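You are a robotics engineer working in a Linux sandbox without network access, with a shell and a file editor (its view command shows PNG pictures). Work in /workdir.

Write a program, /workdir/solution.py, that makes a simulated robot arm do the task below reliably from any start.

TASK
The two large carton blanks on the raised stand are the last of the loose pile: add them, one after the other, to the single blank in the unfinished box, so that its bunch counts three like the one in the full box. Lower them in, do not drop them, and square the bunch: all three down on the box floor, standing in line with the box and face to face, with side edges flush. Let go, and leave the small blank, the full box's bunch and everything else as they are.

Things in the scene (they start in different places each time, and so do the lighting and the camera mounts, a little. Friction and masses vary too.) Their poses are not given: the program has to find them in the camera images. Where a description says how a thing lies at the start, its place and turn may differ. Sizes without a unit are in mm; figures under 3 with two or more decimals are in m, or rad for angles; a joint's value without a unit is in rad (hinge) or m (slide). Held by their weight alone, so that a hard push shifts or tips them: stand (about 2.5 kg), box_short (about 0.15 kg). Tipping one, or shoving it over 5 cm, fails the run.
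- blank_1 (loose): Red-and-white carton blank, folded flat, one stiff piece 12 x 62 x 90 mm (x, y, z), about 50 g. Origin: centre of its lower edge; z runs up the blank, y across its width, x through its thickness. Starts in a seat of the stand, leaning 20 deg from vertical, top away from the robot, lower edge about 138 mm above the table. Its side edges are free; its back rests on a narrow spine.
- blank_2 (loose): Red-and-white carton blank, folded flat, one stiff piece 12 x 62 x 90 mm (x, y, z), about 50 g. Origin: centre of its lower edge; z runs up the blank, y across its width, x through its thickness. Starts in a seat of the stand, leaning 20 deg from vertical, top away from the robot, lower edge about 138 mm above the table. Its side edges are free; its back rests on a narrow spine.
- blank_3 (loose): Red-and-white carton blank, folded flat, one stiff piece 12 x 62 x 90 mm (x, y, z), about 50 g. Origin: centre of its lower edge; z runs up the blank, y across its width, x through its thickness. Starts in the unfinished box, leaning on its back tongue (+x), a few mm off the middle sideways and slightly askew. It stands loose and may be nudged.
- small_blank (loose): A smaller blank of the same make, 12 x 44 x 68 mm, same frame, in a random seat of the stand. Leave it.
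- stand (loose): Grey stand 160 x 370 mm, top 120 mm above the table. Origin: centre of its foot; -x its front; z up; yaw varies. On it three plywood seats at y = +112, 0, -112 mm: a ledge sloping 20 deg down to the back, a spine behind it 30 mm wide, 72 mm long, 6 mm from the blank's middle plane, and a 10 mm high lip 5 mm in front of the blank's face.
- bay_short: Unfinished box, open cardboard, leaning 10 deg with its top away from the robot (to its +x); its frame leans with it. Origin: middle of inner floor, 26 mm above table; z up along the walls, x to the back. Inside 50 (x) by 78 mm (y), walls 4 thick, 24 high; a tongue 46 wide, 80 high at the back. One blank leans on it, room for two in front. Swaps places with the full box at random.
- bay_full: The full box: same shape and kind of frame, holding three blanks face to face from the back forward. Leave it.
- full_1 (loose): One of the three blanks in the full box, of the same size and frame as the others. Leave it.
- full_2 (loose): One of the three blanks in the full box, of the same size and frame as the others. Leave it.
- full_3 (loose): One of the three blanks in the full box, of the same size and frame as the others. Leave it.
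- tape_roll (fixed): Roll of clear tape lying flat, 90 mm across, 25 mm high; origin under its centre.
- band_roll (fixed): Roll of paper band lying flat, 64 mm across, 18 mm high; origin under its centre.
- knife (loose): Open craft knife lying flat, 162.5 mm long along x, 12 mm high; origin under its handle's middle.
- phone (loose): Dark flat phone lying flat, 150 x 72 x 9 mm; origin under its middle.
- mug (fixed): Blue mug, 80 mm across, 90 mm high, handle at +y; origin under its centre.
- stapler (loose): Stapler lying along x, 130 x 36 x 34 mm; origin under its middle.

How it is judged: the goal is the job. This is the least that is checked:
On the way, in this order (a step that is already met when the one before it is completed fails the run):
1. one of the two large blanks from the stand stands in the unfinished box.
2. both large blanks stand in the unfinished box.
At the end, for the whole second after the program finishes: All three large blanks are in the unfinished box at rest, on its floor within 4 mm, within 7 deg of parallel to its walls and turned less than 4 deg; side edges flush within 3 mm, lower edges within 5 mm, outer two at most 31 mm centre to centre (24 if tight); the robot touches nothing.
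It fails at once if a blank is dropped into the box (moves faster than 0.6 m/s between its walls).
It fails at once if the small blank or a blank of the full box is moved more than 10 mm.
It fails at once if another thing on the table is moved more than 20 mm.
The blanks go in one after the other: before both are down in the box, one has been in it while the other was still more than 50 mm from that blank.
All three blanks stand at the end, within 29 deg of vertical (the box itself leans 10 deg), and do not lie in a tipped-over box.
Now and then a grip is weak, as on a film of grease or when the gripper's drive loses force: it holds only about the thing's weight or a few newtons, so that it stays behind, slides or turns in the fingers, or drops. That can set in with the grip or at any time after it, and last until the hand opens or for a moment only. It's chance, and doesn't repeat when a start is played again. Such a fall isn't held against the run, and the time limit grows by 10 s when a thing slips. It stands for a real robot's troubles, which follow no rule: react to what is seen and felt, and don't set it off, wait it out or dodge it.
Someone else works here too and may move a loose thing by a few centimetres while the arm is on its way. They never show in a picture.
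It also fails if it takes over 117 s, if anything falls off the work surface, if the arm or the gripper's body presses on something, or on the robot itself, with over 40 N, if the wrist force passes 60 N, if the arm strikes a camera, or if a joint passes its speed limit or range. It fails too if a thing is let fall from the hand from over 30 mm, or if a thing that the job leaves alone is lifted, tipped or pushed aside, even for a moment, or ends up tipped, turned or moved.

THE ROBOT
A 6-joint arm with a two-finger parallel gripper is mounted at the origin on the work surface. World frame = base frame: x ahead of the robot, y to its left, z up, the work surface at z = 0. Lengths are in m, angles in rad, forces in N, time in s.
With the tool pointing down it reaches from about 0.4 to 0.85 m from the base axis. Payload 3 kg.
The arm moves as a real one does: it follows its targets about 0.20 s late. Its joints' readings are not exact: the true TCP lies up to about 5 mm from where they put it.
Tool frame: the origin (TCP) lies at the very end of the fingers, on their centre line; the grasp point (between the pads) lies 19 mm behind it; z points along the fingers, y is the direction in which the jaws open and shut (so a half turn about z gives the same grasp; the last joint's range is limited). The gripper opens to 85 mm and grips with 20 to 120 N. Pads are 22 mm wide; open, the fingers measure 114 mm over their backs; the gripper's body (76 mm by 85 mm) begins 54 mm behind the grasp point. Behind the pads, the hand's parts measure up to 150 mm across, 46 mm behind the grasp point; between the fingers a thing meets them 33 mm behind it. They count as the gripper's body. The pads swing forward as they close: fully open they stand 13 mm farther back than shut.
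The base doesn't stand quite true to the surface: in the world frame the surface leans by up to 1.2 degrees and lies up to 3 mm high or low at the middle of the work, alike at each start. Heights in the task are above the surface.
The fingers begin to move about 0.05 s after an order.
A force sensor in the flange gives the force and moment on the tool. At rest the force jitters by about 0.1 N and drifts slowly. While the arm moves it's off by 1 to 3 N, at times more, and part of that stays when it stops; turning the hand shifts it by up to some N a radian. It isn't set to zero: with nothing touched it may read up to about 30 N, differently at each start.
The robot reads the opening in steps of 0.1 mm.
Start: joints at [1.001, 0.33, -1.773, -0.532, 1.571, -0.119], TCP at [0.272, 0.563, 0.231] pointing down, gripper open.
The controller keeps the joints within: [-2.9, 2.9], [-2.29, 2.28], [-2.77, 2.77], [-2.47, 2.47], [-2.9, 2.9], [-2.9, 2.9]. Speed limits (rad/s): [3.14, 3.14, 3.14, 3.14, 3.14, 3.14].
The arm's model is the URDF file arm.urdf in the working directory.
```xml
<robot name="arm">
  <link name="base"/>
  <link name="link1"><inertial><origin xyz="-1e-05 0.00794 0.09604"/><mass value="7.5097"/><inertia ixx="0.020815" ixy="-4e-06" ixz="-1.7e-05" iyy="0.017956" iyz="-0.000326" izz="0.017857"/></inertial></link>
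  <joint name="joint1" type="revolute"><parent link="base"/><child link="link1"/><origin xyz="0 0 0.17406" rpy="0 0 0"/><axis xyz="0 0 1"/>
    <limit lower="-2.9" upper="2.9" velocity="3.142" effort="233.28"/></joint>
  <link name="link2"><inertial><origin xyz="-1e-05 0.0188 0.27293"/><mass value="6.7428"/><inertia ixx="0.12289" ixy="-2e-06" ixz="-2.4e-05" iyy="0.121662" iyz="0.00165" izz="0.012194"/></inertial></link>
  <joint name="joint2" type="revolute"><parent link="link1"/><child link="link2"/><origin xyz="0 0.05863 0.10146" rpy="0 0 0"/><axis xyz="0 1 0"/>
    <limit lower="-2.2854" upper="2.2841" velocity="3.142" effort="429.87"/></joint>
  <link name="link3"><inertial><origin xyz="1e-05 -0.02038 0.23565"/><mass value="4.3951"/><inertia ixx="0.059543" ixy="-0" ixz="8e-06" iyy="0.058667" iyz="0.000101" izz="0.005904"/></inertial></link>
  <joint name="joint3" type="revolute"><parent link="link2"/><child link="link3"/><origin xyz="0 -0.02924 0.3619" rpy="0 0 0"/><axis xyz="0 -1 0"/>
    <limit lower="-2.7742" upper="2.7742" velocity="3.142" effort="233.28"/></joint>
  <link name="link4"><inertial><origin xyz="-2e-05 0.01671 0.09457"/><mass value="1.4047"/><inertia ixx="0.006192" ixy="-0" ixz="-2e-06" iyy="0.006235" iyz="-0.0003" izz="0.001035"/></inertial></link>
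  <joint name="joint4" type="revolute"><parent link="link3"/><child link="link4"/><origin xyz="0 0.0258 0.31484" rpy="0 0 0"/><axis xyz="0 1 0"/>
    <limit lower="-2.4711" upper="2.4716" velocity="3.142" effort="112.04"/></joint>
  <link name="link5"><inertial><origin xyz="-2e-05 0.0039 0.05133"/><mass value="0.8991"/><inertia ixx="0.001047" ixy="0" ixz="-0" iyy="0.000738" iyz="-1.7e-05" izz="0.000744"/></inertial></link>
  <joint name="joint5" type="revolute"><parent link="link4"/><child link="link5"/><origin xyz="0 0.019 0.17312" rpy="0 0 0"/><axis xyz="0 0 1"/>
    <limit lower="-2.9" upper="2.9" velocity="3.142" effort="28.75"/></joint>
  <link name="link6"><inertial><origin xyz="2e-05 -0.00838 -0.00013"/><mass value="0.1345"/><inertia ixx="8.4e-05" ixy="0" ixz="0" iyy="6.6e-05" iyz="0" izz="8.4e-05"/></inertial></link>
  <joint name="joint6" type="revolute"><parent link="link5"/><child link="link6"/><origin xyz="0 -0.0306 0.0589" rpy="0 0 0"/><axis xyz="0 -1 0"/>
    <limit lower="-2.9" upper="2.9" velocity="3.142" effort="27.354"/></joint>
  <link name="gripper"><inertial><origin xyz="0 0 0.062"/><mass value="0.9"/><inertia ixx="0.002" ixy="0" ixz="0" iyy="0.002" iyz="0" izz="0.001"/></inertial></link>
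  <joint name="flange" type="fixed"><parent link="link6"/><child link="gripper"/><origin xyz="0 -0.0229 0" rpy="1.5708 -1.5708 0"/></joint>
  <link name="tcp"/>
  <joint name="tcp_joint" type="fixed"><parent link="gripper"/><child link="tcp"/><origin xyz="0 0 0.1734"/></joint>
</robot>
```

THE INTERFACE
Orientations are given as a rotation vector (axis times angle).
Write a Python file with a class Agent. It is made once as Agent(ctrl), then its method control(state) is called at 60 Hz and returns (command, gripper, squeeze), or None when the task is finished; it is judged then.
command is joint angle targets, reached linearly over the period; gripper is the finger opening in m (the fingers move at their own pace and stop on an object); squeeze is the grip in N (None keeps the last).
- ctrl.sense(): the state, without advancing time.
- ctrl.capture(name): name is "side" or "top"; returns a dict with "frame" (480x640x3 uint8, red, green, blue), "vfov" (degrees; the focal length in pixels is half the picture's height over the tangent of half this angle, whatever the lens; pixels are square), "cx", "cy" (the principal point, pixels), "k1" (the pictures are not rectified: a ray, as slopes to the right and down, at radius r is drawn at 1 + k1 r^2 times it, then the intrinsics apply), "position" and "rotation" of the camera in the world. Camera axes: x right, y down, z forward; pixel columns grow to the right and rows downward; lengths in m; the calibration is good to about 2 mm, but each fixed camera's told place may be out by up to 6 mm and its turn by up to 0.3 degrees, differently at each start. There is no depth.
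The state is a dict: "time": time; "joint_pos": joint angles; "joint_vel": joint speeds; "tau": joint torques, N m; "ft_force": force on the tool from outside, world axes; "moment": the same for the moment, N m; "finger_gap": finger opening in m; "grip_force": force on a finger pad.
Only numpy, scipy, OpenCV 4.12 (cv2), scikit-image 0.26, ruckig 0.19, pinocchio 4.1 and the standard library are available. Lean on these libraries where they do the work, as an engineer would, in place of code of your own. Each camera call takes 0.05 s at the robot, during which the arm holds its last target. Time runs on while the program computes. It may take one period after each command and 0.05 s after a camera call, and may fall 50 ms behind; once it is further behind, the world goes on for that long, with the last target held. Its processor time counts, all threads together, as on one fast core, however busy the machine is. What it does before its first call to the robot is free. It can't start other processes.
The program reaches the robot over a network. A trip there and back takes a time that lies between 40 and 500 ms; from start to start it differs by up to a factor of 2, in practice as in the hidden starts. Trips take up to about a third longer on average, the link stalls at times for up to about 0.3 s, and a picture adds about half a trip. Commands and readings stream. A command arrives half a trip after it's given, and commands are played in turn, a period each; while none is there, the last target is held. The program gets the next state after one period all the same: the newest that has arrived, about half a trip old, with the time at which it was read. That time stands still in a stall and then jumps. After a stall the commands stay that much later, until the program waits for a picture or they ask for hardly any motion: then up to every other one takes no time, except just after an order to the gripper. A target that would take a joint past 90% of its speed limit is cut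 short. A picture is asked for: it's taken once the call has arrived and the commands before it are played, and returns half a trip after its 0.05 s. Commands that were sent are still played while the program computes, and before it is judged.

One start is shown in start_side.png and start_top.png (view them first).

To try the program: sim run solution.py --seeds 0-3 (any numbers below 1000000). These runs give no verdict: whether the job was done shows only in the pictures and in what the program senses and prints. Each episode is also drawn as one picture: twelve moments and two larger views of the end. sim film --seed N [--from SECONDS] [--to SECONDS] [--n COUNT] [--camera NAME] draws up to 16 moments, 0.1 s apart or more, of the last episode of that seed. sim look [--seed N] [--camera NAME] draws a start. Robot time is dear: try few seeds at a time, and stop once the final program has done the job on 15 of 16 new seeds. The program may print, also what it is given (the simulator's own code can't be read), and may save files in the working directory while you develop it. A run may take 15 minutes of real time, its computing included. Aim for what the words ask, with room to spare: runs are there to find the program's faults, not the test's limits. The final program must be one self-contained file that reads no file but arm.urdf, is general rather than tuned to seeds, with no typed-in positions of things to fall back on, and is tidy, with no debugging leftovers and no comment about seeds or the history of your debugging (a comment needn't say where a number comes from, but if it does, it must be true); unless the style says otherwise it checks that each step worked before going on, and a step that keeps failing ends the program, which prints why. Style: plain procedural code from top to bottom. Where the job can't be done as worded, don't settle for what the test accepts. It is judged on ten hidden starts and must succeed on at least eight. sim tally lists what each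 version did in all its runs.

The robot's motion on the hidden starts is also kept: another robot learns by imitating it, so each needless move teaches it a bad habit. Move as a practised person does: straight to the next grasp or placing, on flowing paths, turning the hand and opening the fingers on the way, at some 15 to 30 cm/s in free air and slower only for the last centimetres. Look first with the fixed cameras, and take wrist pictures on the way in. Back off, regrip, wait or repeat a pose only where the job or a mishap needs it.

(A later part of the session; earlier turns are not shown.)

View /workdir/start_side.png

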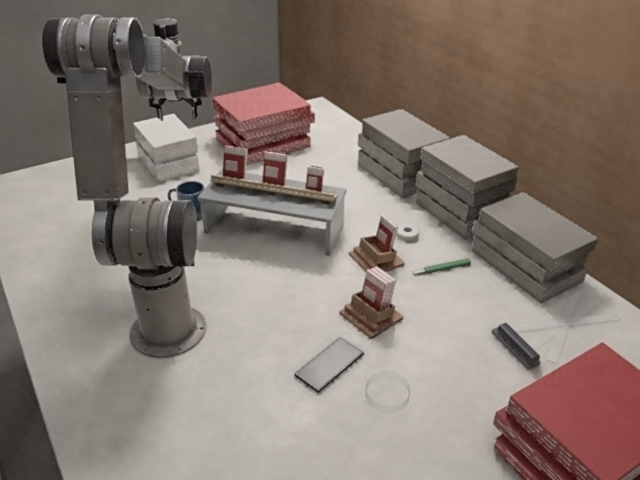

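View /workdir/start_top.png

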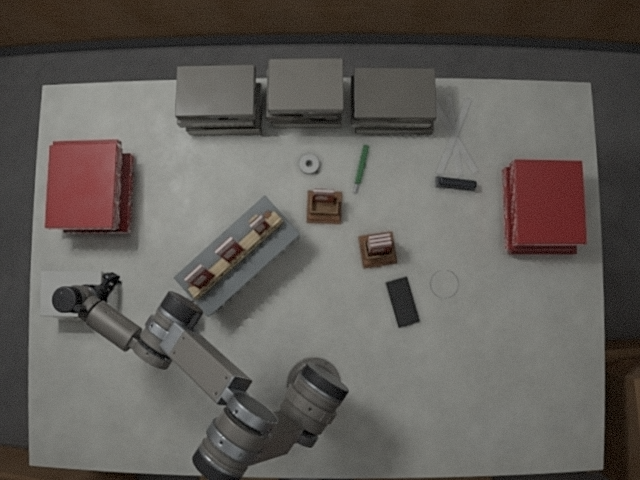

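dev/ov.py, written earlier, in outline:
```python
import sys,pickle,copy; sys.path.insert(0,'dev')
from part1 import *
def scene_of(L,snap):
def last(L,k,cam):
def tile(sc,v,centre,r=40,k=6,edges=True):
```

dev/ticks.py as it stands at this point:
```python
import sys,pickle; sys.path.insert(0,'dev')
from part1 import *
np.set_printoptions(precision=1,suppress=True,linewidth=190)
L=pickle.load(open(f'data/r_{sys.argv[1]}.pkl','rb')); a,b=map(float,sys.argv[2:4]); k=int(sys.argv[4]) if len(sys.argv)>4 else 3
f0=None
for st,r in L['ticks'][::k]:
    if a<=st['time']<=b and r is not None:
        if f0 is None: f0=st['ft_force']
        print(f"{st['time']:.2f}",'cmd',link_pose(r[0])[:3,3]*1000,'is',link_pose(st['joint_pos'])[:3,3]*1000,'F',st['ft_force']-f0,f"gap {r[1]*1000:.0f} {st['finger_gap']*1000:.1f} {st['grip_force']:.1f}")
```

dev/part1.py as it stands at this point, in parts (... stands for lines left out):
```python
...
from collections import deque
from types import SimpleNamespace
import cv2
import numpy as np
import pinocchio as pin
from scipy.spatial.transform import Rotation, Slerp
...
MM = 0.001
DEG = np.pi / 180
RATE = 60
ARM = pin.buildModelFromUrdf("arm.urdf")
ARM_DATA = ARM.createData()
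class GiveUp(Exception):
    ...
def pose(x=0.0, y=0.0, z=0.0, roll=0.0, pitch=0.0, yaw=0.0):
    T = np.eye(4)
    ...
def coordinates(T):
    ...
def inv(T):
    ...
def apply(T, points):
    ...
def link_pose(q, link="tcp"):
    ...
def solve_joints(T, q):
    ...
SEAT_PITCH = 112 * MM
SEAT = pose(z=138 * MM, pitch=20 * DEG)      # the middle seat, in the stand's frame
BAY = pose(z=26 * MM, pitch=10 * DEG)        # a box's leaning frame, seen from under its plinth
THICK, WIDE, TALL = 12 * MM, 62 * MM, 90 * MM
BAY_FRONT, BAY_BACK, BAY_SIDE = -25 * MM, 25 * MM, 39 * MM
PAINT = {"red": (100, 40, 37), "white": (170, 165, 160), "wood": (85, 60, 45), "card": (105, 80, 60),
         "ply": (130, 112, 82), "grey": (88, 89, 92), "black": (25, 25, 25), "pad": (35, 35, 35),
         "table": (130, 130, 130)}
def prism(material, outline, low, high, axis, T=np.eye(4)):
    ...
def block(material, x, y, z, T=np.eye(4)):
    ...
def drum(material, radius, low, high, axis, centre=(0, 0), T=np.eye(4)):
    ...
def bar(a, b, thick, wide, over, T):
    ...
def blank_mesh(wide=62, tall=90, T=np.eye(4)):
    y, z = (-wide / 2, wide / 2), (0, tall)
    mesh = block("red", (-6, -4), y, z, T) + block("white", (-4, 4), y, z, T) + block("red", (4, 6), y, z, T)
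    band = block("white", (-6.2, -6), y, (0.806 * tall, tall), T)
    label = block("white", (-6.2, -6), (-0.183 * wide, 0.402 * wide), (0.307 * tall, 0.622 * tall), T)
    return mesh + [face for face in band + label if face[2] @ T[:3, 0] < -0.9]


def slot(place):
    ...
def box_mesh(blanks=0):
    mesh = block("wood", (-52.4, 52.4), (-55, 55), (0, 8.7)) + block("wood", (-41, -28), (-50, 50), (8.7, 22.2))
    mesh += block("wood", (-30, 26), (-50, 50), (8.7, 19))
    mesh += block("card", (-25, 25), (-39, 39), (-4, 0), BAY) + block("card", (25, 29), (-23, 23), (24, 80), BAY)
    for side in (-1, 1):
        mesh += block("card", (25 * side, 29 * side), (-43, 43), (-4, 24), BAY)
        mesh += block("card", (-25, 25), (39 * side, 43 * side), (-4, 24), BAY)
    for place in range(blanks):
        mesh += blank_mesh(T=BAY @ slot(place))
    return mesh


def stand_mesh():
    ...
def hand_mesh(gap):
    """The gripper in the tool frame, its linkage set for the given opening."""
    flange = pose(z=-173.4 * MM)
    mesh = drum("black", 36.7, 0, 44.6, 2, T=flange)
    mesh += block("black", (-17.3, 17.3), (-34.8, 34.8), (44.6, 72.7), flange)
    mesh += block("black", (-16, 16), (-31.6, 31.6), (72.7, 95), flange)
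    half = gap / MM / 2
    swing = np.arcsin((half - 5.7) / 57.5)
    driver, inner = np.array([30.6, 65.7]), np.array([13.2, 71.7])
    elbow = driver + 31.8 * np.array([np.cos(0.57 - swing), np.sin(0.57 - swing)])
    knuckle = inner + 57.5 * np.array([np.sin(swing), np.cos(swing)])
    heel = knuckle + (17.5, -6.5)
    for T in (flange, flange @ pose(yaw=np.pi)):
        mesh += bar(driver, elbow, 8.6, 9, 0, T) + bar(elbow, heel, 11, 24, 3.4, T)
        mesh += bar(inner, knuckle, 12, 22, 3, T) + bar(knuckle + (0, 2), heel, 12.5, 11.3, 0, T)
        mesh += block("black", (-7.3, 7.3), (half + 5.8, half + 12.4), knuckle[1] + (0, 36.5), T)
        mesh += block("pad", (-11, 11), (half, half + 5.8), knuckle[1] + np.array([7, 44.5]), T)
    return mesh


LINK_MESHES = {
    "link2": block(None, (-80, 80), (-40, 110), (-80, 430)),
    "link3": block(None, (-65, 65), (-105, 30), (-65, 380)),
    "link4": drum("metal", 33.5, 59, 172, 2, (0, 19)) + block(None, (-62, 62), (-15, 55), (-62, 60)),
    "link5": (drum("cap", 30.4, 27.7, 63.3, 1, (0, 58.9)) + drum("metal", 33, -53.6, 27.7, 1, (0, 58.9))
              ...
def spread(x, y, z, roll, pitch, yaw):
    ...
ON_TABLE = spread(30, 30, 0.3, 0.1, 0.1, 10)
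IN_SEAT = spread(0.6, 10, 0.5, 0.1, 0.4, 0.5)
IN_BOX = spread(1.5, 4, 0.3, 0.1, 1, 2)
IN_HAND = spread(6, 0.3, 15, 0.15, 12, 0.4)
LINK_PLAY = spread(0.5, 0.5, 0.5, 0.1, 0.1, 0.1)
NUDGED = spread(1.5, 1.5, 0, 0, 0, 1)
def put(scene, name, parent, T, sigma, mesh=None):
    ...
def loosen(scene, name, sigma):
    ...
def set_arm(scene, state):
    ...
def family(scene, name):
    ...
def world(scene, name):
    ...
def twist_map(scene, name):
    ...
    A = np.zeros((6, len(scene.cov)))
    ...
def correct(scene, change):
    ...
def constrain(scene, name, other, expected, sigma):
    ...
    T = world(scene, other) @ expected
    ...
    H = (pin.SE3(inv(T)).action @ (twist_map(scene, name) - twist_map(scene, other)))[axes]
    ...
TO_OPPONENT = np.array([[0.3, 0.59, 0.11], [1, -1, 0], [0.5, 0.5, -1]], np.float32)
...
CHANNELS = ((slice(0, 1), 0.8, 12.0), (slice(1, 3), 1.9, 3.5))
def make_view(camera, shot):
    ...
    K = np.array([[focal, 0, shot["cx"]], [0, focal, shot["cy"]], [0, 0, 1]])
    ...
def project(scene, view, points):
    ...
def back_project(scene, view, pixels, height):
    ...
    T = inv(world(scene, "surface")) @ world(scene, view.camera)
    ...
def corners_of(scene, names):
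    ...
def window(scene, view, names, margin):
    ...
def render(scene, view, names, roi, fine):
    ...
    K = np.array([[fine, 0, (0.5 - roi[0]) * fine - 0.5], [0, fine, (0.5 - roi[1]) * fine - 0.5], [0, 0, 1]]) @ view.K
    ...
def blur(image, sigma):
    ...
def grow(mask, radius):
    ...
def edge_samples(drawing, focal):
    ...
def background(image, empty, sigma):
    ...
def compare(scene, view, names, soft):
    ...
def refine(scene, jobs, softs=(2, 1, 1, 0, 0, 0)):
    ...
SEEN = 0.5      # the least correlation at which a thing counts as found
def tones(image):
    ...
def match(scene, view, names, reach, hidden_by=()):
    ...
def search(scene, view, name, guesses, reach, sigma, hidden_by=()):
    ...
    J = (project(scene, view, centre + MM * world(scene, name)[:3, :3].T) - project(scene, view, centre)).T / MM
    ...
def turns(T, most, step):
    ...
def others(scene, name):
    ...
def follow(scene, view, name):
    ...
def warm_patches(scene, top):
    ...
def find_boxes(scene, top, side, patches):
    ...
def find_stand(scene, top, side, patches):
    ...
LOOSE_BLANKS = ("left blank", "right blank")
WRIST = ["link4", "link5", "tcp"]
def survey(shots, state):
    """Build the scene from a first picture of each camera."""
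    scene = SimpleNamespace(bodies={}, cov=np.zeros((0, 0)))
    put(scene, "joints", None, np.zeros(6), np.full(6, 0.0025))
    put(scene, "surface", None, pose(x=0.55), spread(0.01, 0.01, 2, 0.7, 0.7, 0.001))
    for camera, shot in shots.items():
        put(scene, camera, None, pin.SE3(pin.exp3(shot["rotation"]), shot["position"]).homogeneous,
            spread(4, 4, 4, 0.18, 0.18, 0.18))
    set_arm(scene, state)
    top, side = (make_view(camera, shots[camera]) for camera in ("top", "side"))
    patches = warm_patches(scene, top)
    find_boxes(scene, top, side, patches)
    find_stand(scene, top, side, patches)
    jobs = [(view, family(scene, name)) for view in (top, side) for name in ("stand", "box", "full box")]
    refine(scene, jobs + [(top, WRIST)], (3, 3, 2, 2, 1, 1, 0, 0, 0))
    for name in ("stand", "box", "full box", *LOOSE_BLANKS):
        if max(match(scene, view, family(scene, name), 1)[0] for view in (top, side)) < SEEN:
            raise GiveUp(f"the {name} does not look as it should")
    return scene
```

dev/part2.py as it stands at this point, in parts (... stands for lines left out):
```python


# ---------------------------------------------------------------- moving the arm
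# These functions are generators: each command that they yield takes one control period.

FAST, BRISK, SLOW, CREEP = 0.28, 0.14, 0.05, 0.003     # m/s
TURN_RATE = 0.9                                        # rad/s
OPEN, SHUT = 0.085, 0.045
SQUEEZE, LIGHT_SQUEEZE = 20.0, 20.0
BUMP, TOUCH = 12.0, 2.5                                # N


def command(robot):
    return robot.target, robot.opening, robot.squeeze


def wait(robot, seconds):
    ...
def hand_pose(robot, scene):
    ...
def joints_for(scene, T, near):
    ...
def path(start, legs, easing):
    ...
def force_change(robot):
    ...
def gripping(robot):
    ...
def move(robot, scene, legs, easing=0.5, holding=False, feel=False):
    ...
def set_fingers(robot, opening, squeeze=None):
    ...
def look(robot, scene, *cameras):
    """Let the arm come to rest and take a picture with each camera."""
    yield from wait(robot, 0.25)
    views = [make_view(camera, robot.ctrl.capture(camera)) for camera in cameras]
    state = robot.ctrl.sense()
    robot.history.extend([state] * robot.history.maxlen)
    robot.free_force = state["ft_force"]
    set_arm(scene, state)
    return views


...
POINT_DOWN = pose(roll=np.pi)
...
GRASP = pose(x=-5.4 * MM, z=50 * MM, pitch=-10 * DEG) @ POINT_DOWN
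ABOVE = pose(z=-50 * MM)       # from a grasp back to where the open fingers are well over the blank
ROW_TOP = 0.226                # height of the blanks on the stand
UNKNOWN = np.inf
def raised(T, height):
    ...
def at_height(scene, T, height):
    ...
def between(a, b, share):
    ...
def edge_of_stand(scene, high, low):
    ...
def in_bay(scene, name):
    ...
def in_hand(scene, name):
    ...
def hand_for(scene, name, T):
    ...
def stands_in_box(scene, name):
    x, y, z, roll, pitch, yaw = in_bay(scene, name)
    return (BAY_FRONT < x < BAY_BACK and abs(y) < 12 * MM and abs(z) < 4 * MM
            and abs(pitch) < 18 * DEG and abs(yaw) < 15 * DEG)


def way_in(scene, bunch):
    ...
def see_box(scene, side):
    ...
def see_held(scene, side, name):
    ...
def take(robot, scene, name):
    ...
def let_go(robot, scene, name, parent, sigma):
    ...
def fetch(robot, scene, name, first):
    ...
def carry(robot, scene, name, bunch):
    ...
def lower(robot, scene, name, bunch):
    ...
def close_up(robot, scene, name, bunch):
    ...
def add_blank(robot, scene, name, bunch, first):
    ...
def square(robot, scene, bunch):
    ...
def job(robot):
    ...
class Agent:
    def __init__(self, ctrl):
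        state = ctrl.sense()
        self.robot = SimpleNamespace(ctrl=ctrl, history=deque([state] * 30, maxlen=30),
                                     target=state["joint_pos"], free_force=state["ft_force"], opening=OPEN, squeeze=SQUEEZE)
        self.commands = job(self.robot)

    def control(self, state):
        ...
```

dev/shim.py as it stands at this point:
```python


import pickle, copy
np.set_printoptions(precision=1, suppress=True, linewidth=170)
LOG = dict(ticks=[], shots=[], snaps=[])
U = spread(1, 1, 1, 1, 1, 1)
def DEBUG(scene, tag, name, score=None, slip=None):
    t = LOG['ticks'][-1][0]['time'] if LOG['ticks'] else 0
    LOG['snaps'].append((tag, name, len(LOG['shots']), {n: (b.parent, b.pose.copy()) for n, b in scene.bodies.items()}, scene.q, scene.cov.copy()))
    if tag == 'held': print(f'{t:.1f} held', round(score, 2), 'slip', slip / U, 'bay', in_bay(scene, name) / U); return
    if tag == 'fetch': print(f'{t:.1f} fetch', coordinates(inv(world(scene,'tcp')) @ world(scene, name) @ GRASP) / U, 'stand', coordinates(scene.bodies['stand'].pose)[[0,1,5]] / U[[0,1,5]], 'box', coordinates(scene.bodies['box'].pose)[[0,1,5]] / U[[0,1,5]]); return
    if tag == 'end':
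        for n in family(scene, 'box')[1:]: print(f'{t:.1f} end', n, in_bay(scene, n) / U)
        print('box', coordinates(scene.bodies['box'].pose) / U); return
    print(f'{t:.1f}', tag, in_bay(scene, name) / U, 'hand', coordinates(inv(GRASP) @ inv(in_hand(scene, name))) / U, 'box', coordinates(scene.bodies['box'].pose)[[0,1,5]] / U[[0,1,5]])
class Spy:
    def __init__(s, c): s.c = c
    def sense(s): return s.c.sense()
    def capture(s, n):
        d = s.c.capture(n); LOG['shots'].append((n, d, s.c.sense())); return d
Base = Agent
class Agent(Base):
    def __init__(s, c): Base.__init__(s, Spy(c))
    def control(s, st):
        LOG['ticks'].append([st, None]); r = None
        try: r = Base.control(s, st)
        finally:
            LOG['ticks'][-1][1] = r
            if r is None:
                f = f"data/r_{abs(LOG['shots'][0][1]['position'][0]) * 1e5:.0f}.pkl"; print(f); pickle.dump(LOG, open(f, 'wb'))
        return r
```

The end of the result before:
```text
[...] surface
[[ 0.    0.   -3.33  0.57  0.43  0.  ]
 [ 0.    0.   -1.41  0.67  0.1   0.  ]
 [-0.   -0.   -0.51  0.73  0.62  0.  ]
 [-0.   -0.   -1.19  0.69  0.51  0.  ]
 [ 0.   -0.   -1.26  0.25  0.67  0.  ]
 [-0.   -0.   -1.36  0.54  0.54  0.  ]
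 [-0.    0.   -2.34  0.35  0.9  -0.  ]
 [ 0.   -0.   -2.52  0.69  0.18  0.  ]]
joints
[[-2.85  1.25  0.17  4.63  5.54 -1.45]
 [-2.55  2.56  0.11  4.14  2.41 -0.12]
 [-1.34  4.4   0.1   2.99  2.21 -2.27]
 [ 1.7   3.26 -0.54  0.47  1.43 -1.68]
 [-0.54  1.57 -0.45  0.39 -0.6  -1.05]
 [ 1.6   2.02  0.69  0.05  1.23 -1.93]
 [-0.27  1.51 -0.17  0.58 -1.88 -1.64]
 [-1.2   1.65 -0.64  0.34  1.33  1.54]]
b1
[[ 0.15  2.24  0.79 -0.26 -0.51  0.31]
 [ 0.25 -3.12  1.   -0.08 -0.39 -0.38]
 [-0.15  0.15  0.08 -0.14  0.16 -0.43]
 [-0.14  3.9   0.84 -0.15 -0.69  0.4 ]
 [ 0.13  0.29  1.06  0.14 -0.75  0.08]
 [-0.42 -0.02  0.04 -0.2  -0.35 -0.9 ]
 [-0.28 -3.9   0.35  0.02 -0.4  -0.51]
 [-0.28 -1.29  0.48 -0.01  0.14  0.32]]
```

```bash
cd /workdir; python3 - <<'E'
s=open('dev/part1.py').read()
a=s.index('    band = block("white"'); b=s.index("def slot(")
s=s[:a]+'''    band = block("white", (-6.4, -6), y, (0.81 * tall, 0.99 * tall), T)
    label = block("white", (-6.4, -6), (-0.182 * wide, 0.396 * wide), (0.307 * tall, 0.619 * tall), T)
    seam = block("white", (6, 6.2), (0.27 * wide, 0.33 * wide), (0.05 * tall, 0.87 * tall), T)
    return mesh + [face for face in band + label + seam if abs(face[2] @ T[:3, 0]) > 0.9]


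'''+s[b:]
s=s.replace("block(\"wood\", (-30, 26), (-50, 50), (8.7, 19))","block(\"wood\", (-30, 26.5), (-52, 52), (8.7, 19))")
s=s.replace("(-17.3, 17.3), (-34.8, 34.8), (44.6, 72.7)","(-15, 15), (-34.8, 34.8), (44.6, 75)").replace("(-16, 16), (-31.6, 31.6), (72.7, 95)","(-16.5, 16.5), (-30, 30), (75, 95)")
s=s.replace("half + 5.8, half + 12.4","half + 6.1, half + 12.7").replace("(half, half + 5.8)","(half, half + 6.1)").replace("knuckle + (17.5, -6.5)","knuckle + (18, -6.5)").replace("27.7, 63.3","28.5, 64").replace("-53.6, 27.7","-52.5, 28.5")
s=s.replace("np.full(6, 0.0025)","np.full(6, 0.0035)")
open('dev/part1.py','w').write(s)

s=open('dev/part2.py').read()
s=s.replace("0.05, 0.003","0.05, 0.004").replace("SQUEEZE, LIGHT_SQUEEZE = 20.0, 20.0","SQUEEZE = 22.0")
s=s.replace("return robot.target, robot.opening, robot.squeeze","return robot.target, robot.opening, SQUEEZE").replace(", squeeze=SQUEEZE)",")")
a=s.index("def move("); b=s.index("def look(")
s=s[:a]+'''def move(robot, scene, legs, easing=0.5, holding=False, feel_below=-np.inf):
    """Follow the legs. Returns None at their end, or earlier "lost" if the held blank is gone, "bump"
    if the hand meets something, or "touch" at a light upward push while the TCP is below feel_below."""
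    for T in path(hand_pose(robot, scene), legs, easing):
        q = joints_for(scene, T, robot.target)
        if q is None:
            raise GiveUp("the hand's path leaves the arm's reach")
        robot.target = q
        yield command(robot)
        state = robot.history[-1]
        scene.q = state["joint_pos"]
        if holding and not gripping(robot):
            return "lost"
        push, load = force_change(robot), state["ft_force"] - robot.free_force
        if push[2] > TOUCH and world(scene, "tcp")[2, 3] < feel_below:
            return "touch"
        if min(np.linalg.norm(push), np.linalg.norm(load)) > BUMP:
            robot.target = state["joint_pos"]
            return "bump"
    scene.q = robot.target
    return None


def set_fingers(robot, opening):
    """Open or close the fingers, and wait until they have moved and come to rest."""
    robot.opening = opening
    before = robot.history[-1]["finger_gap"]
    for _ in range(round(1.5 * RATE)):
        yield command(robot)
        now, earlier = robot.history[-1], robot.history[-6]
        gap = now["finger_gap"]
        still = now["time"] - earlier["time"] > 0.05 and abs(gap - earlier["finger_gap"]) < 0.3 * MM
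        if abs(gap - opening) < 8 * MM or (still and abs(gap - before) > 4 * MM):
            break
    robot.history.extend([robot.history[-1]] * robot.history.maxlen)


'''+s[b:]
s=s.replace("    yield from wait(robot, 0.25)\n    views","    yield from wait(robot, 0.3)\n    views")
a=s.index("def take("); b=s.index("class Agent")
s=s[:a]+'''def take(robot, scene, name, grasp=GRASP):
    """From above a blank, go down over it and grip it. Returns whether the fingers hold it."""
    T = world(scene, name) @ grasp
    legs = [(T @ pose(z=-10 * MM), BRISK), (T, SLOW)]
    if np.linalg.norm((inv(hand_pose(robot, scene)) @ T)[:2, 3]) > 4 * MM:
        legs.insert(0, (T @ ABOVE, BRISK))
    if (yield from move(robot, scene, legs, 0.4)):
        print(f"The fingers met something on their way down to the {name}.")
        return False
    yield from wait(robot, 0.1)
    yield from set_fingers(robot, SHUT)
    if gripping(robot) and robot.history[-1]["grip_force"] < SQUEEZE / 2:
        print(f"The grip on the {name} is weak: gripping again.")
        yield from set_fingers(robot, OPEN)
        yield from set_fingers(robot, SHUT)
    if not gripping(robot):
        print(f"The fingers have missed the {name}.")
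        return False
    put(scene, name, "tcp", inv(grasp), IN_HAND)
    return True


def let_go(robot, scene, name, parent, sigma):
    put(scene, name, parent, inv(world(scene, parent)) @ world(scene, name), sigma)
    yield from set_fingers(robot, OPEN)


def fetch(robot, scene, name, first):
    """From wherever the open hand is, grip a blank on the stand. Returns whether that worked."""
    here, above = hand_pose(robot, scene), world(scene, name) @ GRASP @ ABOVE
    high = at_height(scene, above, ROW_TOP + 25 * MM)
    legs = [(high, FAST), (above, BRISK)]
    if first:
        legs.insert(0, (at_height(scene, between(here, above, 0.4), ROW_TOP + 35 * MM), FAST))
    else:
        clear = here @ ABOVE
        legs = [(clear, BRISK), (edge_of_stand(scene, high, clear), FAST)] + legs
    if (yield from move(robot, scene, legs)):
        raise GiveUp("the hand met something on its way to the stand")
    side, *top = yield from look(robot, scene, *(("side", "top") if first else ("side",)))
    follow(scene, side, "stand")
    jobs = [(side, family(scene, "stand")), (side, ["tcp"])] + [(view, WRIST) for view in top]
    refine(scene, jobs)
    DEBUG(scene, 'fetch', name)
    return (yield from take(robot, scene, name))


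def carry(robot, scene, name, bunch):
    """Lift the held blank out of its seat and bring it over the box."""
    here = hand_pose(robot, scene)
    over = hand_for(scene, name, way_in(scene, bunch) @ pose(z=TALL + 20 * MM))
    out = here @ pose(z=-35 * MM)
    high = at_height(scene, out, ROW_TOP + 75 * MM)
    legs = [(out, BRISK), (high, FAST), (edge_of_stand(scene, high, over), FAST), (over, FAST)]
    return (yield from move(robot, scene, legs, holding=True))


def overhang(scene, name):
    """How far the pads stand out behind the held blank."""
    pad = apply(inv(in_hand(scene, name)), [(x * MM, 0, z * MM) for x in (-11, 11) for z in (-5.6, -43)])
    return max(0.0, pad[:, 0].max() - THICK / 2)


def set_down(robot, scene, name, bunch, legs):
    """After the given legs, lay the held blank against the bunch, which closes that up against the
    tongue, and lower it until the floor is felt."""
    tight = slot(len(bunch)) @ pose(x=1 * MM - overhang(scene, name), y=way_in(scene, bunch)[1, 3])
    at = [hand_for(scene, name, tight @ pose(z=z * MM)) for z in (13, 5, -6)]
    legs = legs + [(at[0], 1.5 * SLOW), (at[1], SLOW / 2), (at[2], CREEP)]
    return (yield from move(robot, scene, legs, 0.4, holding=True, feel_below=at[0][2, 3]))


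def lower(robot, scene, name, bunch):
    """From over the box, lower the held blank in before the bunch and set it down."""
    entry = way_in(scene, bunch)
    legs = [(hand_for(scene, name, entry @ pose(z=z)), BRISK) for z in (TALL + 12 * MM, 45 * MM)]
    if np.linalg.norm(in_bay(scene, name)[:2] - entry[:2, 3]) > 6 * MM:
        legs.insert(0, (hand_for(scene, name, entry @ pose(z=TALL + 30 * MM)), BRISK))
    return (yield from set_down(robot, scene, name, bunch, legs))


def add_blank(robot, scene, name, bunch, first):
    if not (yield from fetch(robot, scene, name, first)):
        raise GiveUp("grip failed")
    r = yield from carry(robot, scene, name, bunch)
    side, = yield from look(robot, scene, "side")
    if r or not see_held(scene, side, name):
        yield from look(robot, scene, "top")
        raise GiveUp(f"carry {r}")
    r = yield from lower(robot, scene, name, bunch)
    DEBUG(scene, 'lowered ' + str(r), name)
    if r != "touch" or not stands_in_box(scene, name):
        side, = yield from look(robot, scene, "side")
        if not see_held(scene, side, name) or not stands_in_box(scene, name):
            yield from look(robot, scene, "top")
            raise GiveUp(f"lower {r}")
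    yield from let_go(robot, scene, name, "box", IN_BOX)
    for place, blank in enumerate(bunch + [name]):
        put(scene, blank, "box", BAY @ slot(place) @ pose(y=in_bay(scene, blank)[1]), IN_BOX)


def square(robot, scene, bunch):
    """Close the pads once over the side edges of all three blanks, and lift the hand away."""
    y = np.clip(np.mean([in_bay(scene, name)[1] for name in bunch]), -5 * MM, 5 * MM)
    pinch = world(scene, "box") @ BAY @ slot(1) @ pose(x=3.5 * MM, y=y, z=50 * MM, pitch=-10 * DEG) @ POINT_DOWN
    yield from move(robot, scene, [(pinch, SLOW)], 0.3)
    yield from wait(robot, 0.2)
    yield from set_fingers(robot, SHUT)
    print('pinch gap', robot.history[-1]['finger_gap'], robot.history[-1]['grip_force'])
    yield from set_fingers(robot, OPEN)
    yield from move(robot, scene, [(pinch @ ABOVE, BRISK), (pinch @ ABOVE @ ABOVE, FAST)])
    for place, name in enumerate(bunch):
        put(scene, name, "box", BAY @ slot(place) @ pose(y=y), IN_BOX)
    side, = yield from look(robot, scene, "side")
    refine(scene, [see_box(scene, side)])
    DEBUG(scene, 'end', name)


def job(robot):
    shots = {camera: robot.ctrl.capture(camera) for camera in ("top", "side")}
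    scene = survey(shots, robot.ctrl.sense())
    bunch = ["back blank"]
    for name in LOOSE_BLANKS:
        yield from add_blank(robot, scene, name, bunch, len(bunch) == 1)
        bunch.append(name)
    yield from square(robot, scene, bunch)


'''+s[b:]
s=s.replace("abs(z) < 4 * MM","abs(z) < 6 * MM")
open('dev/part2.py','w').write(s)
s=open('dev/shim.py').read()
s=s.replace("f = f\"data/r_","g=np.array([t[0]['grip_force'] for t in LOG['ticks'] if abs(t[0]['finger_gap']-.0617)<.0006]); print('weak ticks',(g<10).sum(),'of',len(g))\n                f = f\"data/r_")
open('dev/shim.py','w').write(s)
E
cat dev/part1.py dev/part2.py dev/shim.py > try.py; sim run try.py --seeds 0-3
```

```text
seed 0: ran (32.72 s, 3.88 s of it while the program computed)
  peaks (forces smoothed over 0.04 s; joint_speed as a share of its limit): {'wrist_N': 25.14, 'joint_speed': 0.26}
  printed:
    4.7 fetch [ 0.9 -0.6 51.  -0.1 -0.1  0. ] stand [ 13.7 360.9  40.5] box [-23.6 -19.1 -16.6]
    10.9 held 0.89 slip [-0.9  0.  -0.2 -0.   0.3  0. ] bay [  1.4   4.2 111.6  -0.2   0.1  -0.3]
    14.3 lowered touch [ 8.2  4.5  2.  -0.  -0.   0. ] hand [ 0.6  0.  -0.1  0.   0.2 -0. ] box [-23.4 -18.7 -16.6]
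    17.6 fetch [ 0.7 -0.2 49.3 -0.2  0.2 -0.2] stand [ 14.2 362.6  40.8] box [-23.1 -18.5 -16.6]
    22.8 held 0.89 slip [ 0.   0.  -0.7 -0.  -0.1 -0.3] bay [-12.    4.8 110.3  -0.1  -0.1  -0.6]
    26.5 lowered touch [-3.8  2.5  1.8 -0.  -0.   0.1] hand [ 0.2  0.  -0.6  0.1 -0.1 -0.2] box [-22.  -18.6 -16.5]
    pinch gap 0.06182 24.311842620411426
    30.6 end back blank [19.4  4.6  0.   0.  -0.4 -0.2]
    30.6 end left blank [ 7.5  4.2  0.   0.  -0.3  0.1]
    30.6 end right blank [-4.2  3.6  0.   0.  -0.3 -0.6]
    box [-20.3 -19.2  -0.3  -0.2  -0.1 -16.5]
    weak ticks 2 of 803
    data/r_32713.pkl
seed 1: ran (33.03 s, 4.05 s of it while the program computed)
  peaks (forces smoothed over 0.04 s; joint_speed as a share of its limit): {'wrist_N': 16.09, 'joint_speed': 0.29}
  printed:
    4.9 fetch [ 1.5 -1.1 49.9 -0.  -0.  -0.2] stand [-71.8 193.6  16.1] box [  -4.6 -117.7   -6.6]
    11.2 held 0.96 slip [-0.7  0.   1.  -0.  -0.1 -0.3] bay [  1.6  -0.2 110.9   0.1   0.2  -0.5]
    15.0 lowered touch [ 8.1 -1.4  0.6 -0.  -0.  -0. ] hand [ 0.5  0.1  1.   0.1 -0.1 -0.3] box [  -5.1 -118.2   -6.5]
    18.2 fetch [ 0.7 -1.4 47.3  0.  -0.   0.1] stand [-72.2 193.7  16.1] box [  -5.2 -118.    -6.5]
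    23.4 held 0.96 slip [ 0.7  0.  -1.3 -0.1 -0.5 -0. ] bay [ -9.8   1.5 111.2   0.   -0.4  -0.2]
    27.2 lowered touch [-3.8 -3.3  0.8 -0.  -0.   0.1] hand [ 0.   0.  -1.3  0.1 -0.5 -0. ] box [  -5.5 -118.4   -6.6]
    pinch gap 0.06182 24.401455979968887
    30.9 end back blank [18.7 -3.4 -0.   0.   0.2  0.3]
    30.9 end left blank [ 7.5 -4.1  0.  -0.  -0.1  0.7]
    30.9 end right blank [-4.3 -4.5  0.   0.  -0.1  0.2]
    box [  -5.1 -118.4   -0.    -0.1   -0.1   -6.5]
    weak ticks 2 of 797
    data/r_30890.pkl
seed 2: ran (33.52 s, 4.29 s of it while the program computed)
  peaks (forces smoothed over 0.04 s; joint_speed as a share of its limit): {'wrist_N': 14.09, 'joint_speed': 0.22}
  printed:
    5.2 fetch [ 1.8 -0.9 50.3 -0.1 -0.1  0.8] stand [ 21.7 261.7  17.5] box [-148.  -303.8   -7.5]
    11.8 held 0.94 slip [-2.7  0.   0.9  0.  -0.7  0.2] bay [ -1.4   5.2 113.5   0.1  -0.5  -0. ]
    15.3 lowered touch [ 6.5  1.8  1.3  0.  -0.  -0. ] hand [ 2.9  0.1  1.2 -0.  -0.7  0.2] box [-149.6 -304.5   -7.7]
    18.8 fetch [ 0.8 -2.  47.7 -0.1 -0.1  0.4] stand [ 20.6 261.9  17.6] box [-149.2 -304.    -7.7]
    24.4 held 0.95 slip [-0.9  0.  -0.1 -0.  -0.8 -0.2] bay [-12.5   3.4 111.1  -0.2  -0.8  -0.2]
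    27.9 lowered touch [-4.1 -1.4  1.5 -0.  -0.  -0. ] hand [ 1.6  0.1  0.1  0.1 -0.8 -0.2] box [-148.8 -304.1   -7.9]
    pinch gap 0.06182 23.91842884975631
    31.5 end back blank [18.8  1.3 -0.   0.   0.3  0.6]
    31.5 end left blank [ 5.2  0.1 -0.1  0.   1.6 -0.1]
    31.5 end right blank [-3.2 -0.6  0.1 -0.  -1.1 -0.4]
    box [-146.9 -304.8   -0.1   -0.4   -0.1   -6.8]
    weak ticks 2 of 808
    data/r_32022.pkl
seed 3: ran (33.39 s, 4.34 s of it while the program computed)
  peaks (forces smoothed over 0.04 s; joint_speed as a share of its limit): {'wrist_N': 20.22, 'joint_speed': 0.36}
  printed:
    5.8 fetch [ 2.2 -0.9 50.  -0.6 -0.1  0.4] stand [ 17.  129.5   4.4] box [-120.8 -149.1  -17.7]
    11.9 held 0.88 slip [-2.4  0.   1.2 -0.  -0.5 -0. ] bay [  0.2   5.3 114.8  -0.4  -0.7  -0.3]
    15.7 lowered touch [ 7.   4.   1.5 -0.  -0.   0. ] hand [ 2.5  0.1  1.4  0.  -0.5 -0. ] box [-121.3 -148.4  -17.6]
    18.5 fetch [ 0.5 -1.5 46.9 -0.1 -0.   0.2] stand [ 17.1 130.4   4.3] box [-120.8 -148.4  -17.6]
    23.5 held 0.81 slip [-1.6  0.  -1.6 -0.   1.3  0.4] bay [-12.6   5.1 111.3  -0.1   1.1   0.7]
    27.4 lowered touch [-3.8  1.6  1.  -0.  -0.   0. ] hand [ 0.7 -0.1 -1.2 -0.1  1.   0.3] box [-120.7 -148.1  -17.9]
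    pinch gap 0.06182 23.104519949265523
    31.2 end back blank [20.6  2.6  0.1  0.  -0.7  0.3]
    31.2 end left blank [ 7.8  1.6  0.   0.  -0.3  0.4]
    31.2 end right blank [-2.4  1.5  0.1  0.  -1.9 -0.3]
    box [-119.7 -148.3   -0.1   -0.2    0.1  -18. ]
    weak ticks 2 of 738
    data/r_33429.pkl
seed 0 drawn, picture: /workdir/pics/film_18_0.png
seed 1 drawn, picture: /workdir/pics/film_18_1.png
seed 2 drawn, picture: /workdir/pics/film_18_2.png
seed 3 drawn, picture: /workdir/pics/film_18_3.png
4 run
```

```bash
cd /workdir; cat > dev/ends.py <<'E'
import sys; sys.path.insert(0,'dev')
from ov import *
T=[]
for r in sys.argv[1:]:
    L=pickle.load(open(f'data/r_{r}.pkl','rb')); s=L['snaps'][-1]; sc=scene_of(L,s)
    T.append(tile(sc,last(L,99,'side'),apply(world(sc,'box'),[0,0,.06]),32,7))
save(T)
E
python3 dev/ends.py 32713 30890 32022 33429; python3 dev/ticks.py 32713 11.5 15.3 5
```

View /tmp/ov.png

View /workdir/pics/film_18_3.png

```text
11.68 cmd [551.5 -23.5 184. ] is [551.5 -23.5 184.1] F [0. 0. 0.] gap 45 61.6 24.3
11.75 cmd [551.3 -23.4 182.9] is [551.5 -23.5 184. ] F [0.4 0.1 0.1] gap 45 61.6 24.3
11.83 cmd [550.3 -23.  178.2] is [551.5 -23.5 184. ] F [ 0.3  0.4 -0.1] gap 45 61.6 24.3
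11.93 cmd [548.6 -22.3 169. ] is [551.5 -23.5 184. ] F [0.1 0.3 0.1] gap 45 61.6 24.3
12.01 cmd [546.6 -21.6 157.7] is [551.5 -23.5 184. ] F [ 0.5  0.1 -0.3] gap 45 61.6 24.3
12.09 cmd [544.6 -20.9 146.3] is [551.4 -23.5 183.8] F [0.9 0.5 0.4] gap 45 61.6 24.3
12.17 cmd [542.6 -20.2 134.9] is [551.3 -23.4 182.9] F [ 0.3  0.1 -0. ] gap 45 61.6 24.3
12.24 cmd [541.  -19.7 124.4] is [550.8 -23.1 180.1] F [0.3 0.6 1.2] gap 45 61.6 24.3
12.35 cmd [540.2 -19.4 115.8] is [549.3 -22.6 171.4] F [0.6 0.5 0.9] gap 45 61.6 24.3
12.43 cmd [540.2 -19.3 109.1] is [547.8 -22.3 163.1] F [0.8 0.5 0.1] gap 45 61.6 24.3
12.50 cmd [540.4 -19.3 102.8] is [546.2 -21.9 153.8] F [0.9 0.8 0.5] gap 45 61.6 24.3
12.57 cmd [540.6 -19.3  96.6] is [544.5 -21.6 144. ] F [0.6 0.9 0.7] gap 45 61.6 24.3
12.66 cmd [540.7 -19.3  90.9] is [542.8 -21.2 133.5] F [ 1.  -0.3  0.6] gap 45 61.6 24.3
12.76 cmd [540.7 -19.3  86.6] is [541.3 -21.  122.3] F [0.3 0.5 0.6] gap 45 61.6 24.3
12.85 cmd [540.4 -19.2  83.8] is [540.7 -20.9 113.7] F [-0.3  0.1  0.7] gap 45 61.6 24.3
12.93 cmd [540.1 -19.1  81.8] is [540.5 -20.8 107.5] F [ 0.8 -0.4  0. ] gap 45 61.6 24.3
13.00 cmd [539.7 -19.   80. ] is [540.6 -20.8 101.7] F [0.8 0.2 0.7] gap 45 61.6 24.3
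13.09 cmd [539.5 -18.9  78.8] is [540.6 -20.8  95.3] F [0.3 0.5 0. ] gap 45 61.6 24.3
13.18 cmd [539.5 -18.9  78.3] is [540.6 -20.8  90.5] F [0.1 0.4 0.5] gap 45 61.6 24.3
13.26 cmd [539.4 -18.8  78. ] is [540.4 -20.8  86.7] F [-0.5 -0.2 -0. ] gap 45 61.6 24.3
13.34 cmd [539.3 -18.8  77.6] is [540.2 -20.8  83.9] F [-1.   0.5  0.9] gap 45 61.6 24.3
13.43 cmd [539.3 -18.8  77.3] is [539.9 -20.7  81.7] F [-0.7  1.1  0.7] gap 45 61.6 24.3
13.50 cmd [539.2 -18.8  77. ] is [539.7 -20.7  80.3] F [-0.6  0.8  0.8] gap 45 61.6 24.3
13.58 cmd [539.2 -18.8  76.7] is [539.6 -20.3  79.2] F [ 0.6 -0.1  0.4] gap 45 61.6 24.3
13.68 cmd [539.1 -18.7  76.3] is [539.5 -19.7  78.5] F [ 0.4 -0.2  0.3] gap 45 61.6 24.3
13.76 cmd [539.1 -18.7  76. ] is [539.4 -19.3  78. ] F [ 0.9 -0.1 -0.1] gap 45 61.6 24.3
13.82 cmd [539.  -18.7  75.7] is [539.4 -19.1  77.7] F [0.6 0.  0.3] gap 45 61.6 24.3
13.92 cmd [538.9 -18.7  75.4] is [539.3 -18.9  77.3] F [-0.   0.2  0.5] gap 45 61.6 24.3
14.02 cmd [538.9 -18.7  75. ] is [539.2 -18.8  76.9] F [0.2 0.4 0.6] gap 45 61.6 24.3
14.09 cmd [538.8 -18.6  74.7] is [539.2 -18.8  76.6] F [-0.   0.4  0.4] gap 45 61.6 24.3
14.18 cmd [538.8 -18.6  74.4] is [539.1 -18.7  76.2] F [0.3 0.2 0.8] gap 45 61.6 24.3
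14.26 cmd [538.7 -18.6  74. ] is [539.  -18.7  75.9] F [-0.1  0.3  0.5] gap 45 61.6 24.3
14.34 cmd [538.7 -18.6  73.8] is [539.2 -18.7  75.8] F [-1.  -0.5  3.9] gap 85 61.6 24.6
14.43 cmd [538.7 -18.6  73.8] is [539.3 -18.8  75.7] F [-2.1 -1.   8. ] gap 85 61.6 25.0
14.51 cmd [538.7 -18.6  73.8] is [539.5 -18.8  75.7] F [-2.9 -0.1 11.9] gap 85 61.6 25.3
14.59 cmd [538.7 -18.6  73.8] is [539.6 -18.8  75.6] F [-3.7  0.  14. ] gap 85 61.6 25.6
14.68 cmd [538.7 -18.6  73.8] is [539.8 -18.8  75.6] F [-4.1  0.1 16.9] gap 85 61.6 25.9
14.77 cmd [538.7 -18.6  73.8] is [538.9 -18.7  74.3] F [0.6 0.3 0.9] gap 85 73.2 0.0
14.84 cmd [538.7 -18.6  73.8] is [538.7 -18.6  73.9] F [ 0.4 -0.3  0.9] gap 85 82.9 0.0
14.93 cmd [538.7 -18.6  74.7] is [538.6 -18.6  73.8] F [ 0.9 -0.3  0.7] gap 85 85.0 0.0
14.99 cmd [538.7 -18.6  78.2] is [538.6 -18.6  73.7] F [ 1. -0.  1.] gap 85 85.0 0.0
15.08 cmd [538.7 -18.7  85.6] is [538.6 -18.6  73.7] F [0.4 0.2 1. ] gap 85 85.0 0.0
15.18 cmd [538.7 -18.8  96. ] is [538.6 -18.6  73.7] F [ 0.6 -0.1  1.2] gap 85 85.0 0.0
15.26 cmd [539.  -18.1 107.6] is [538.6 -18.6  73.7] F [ 0.4 -0.2  1. ] gap 85 85.0 0.0
```

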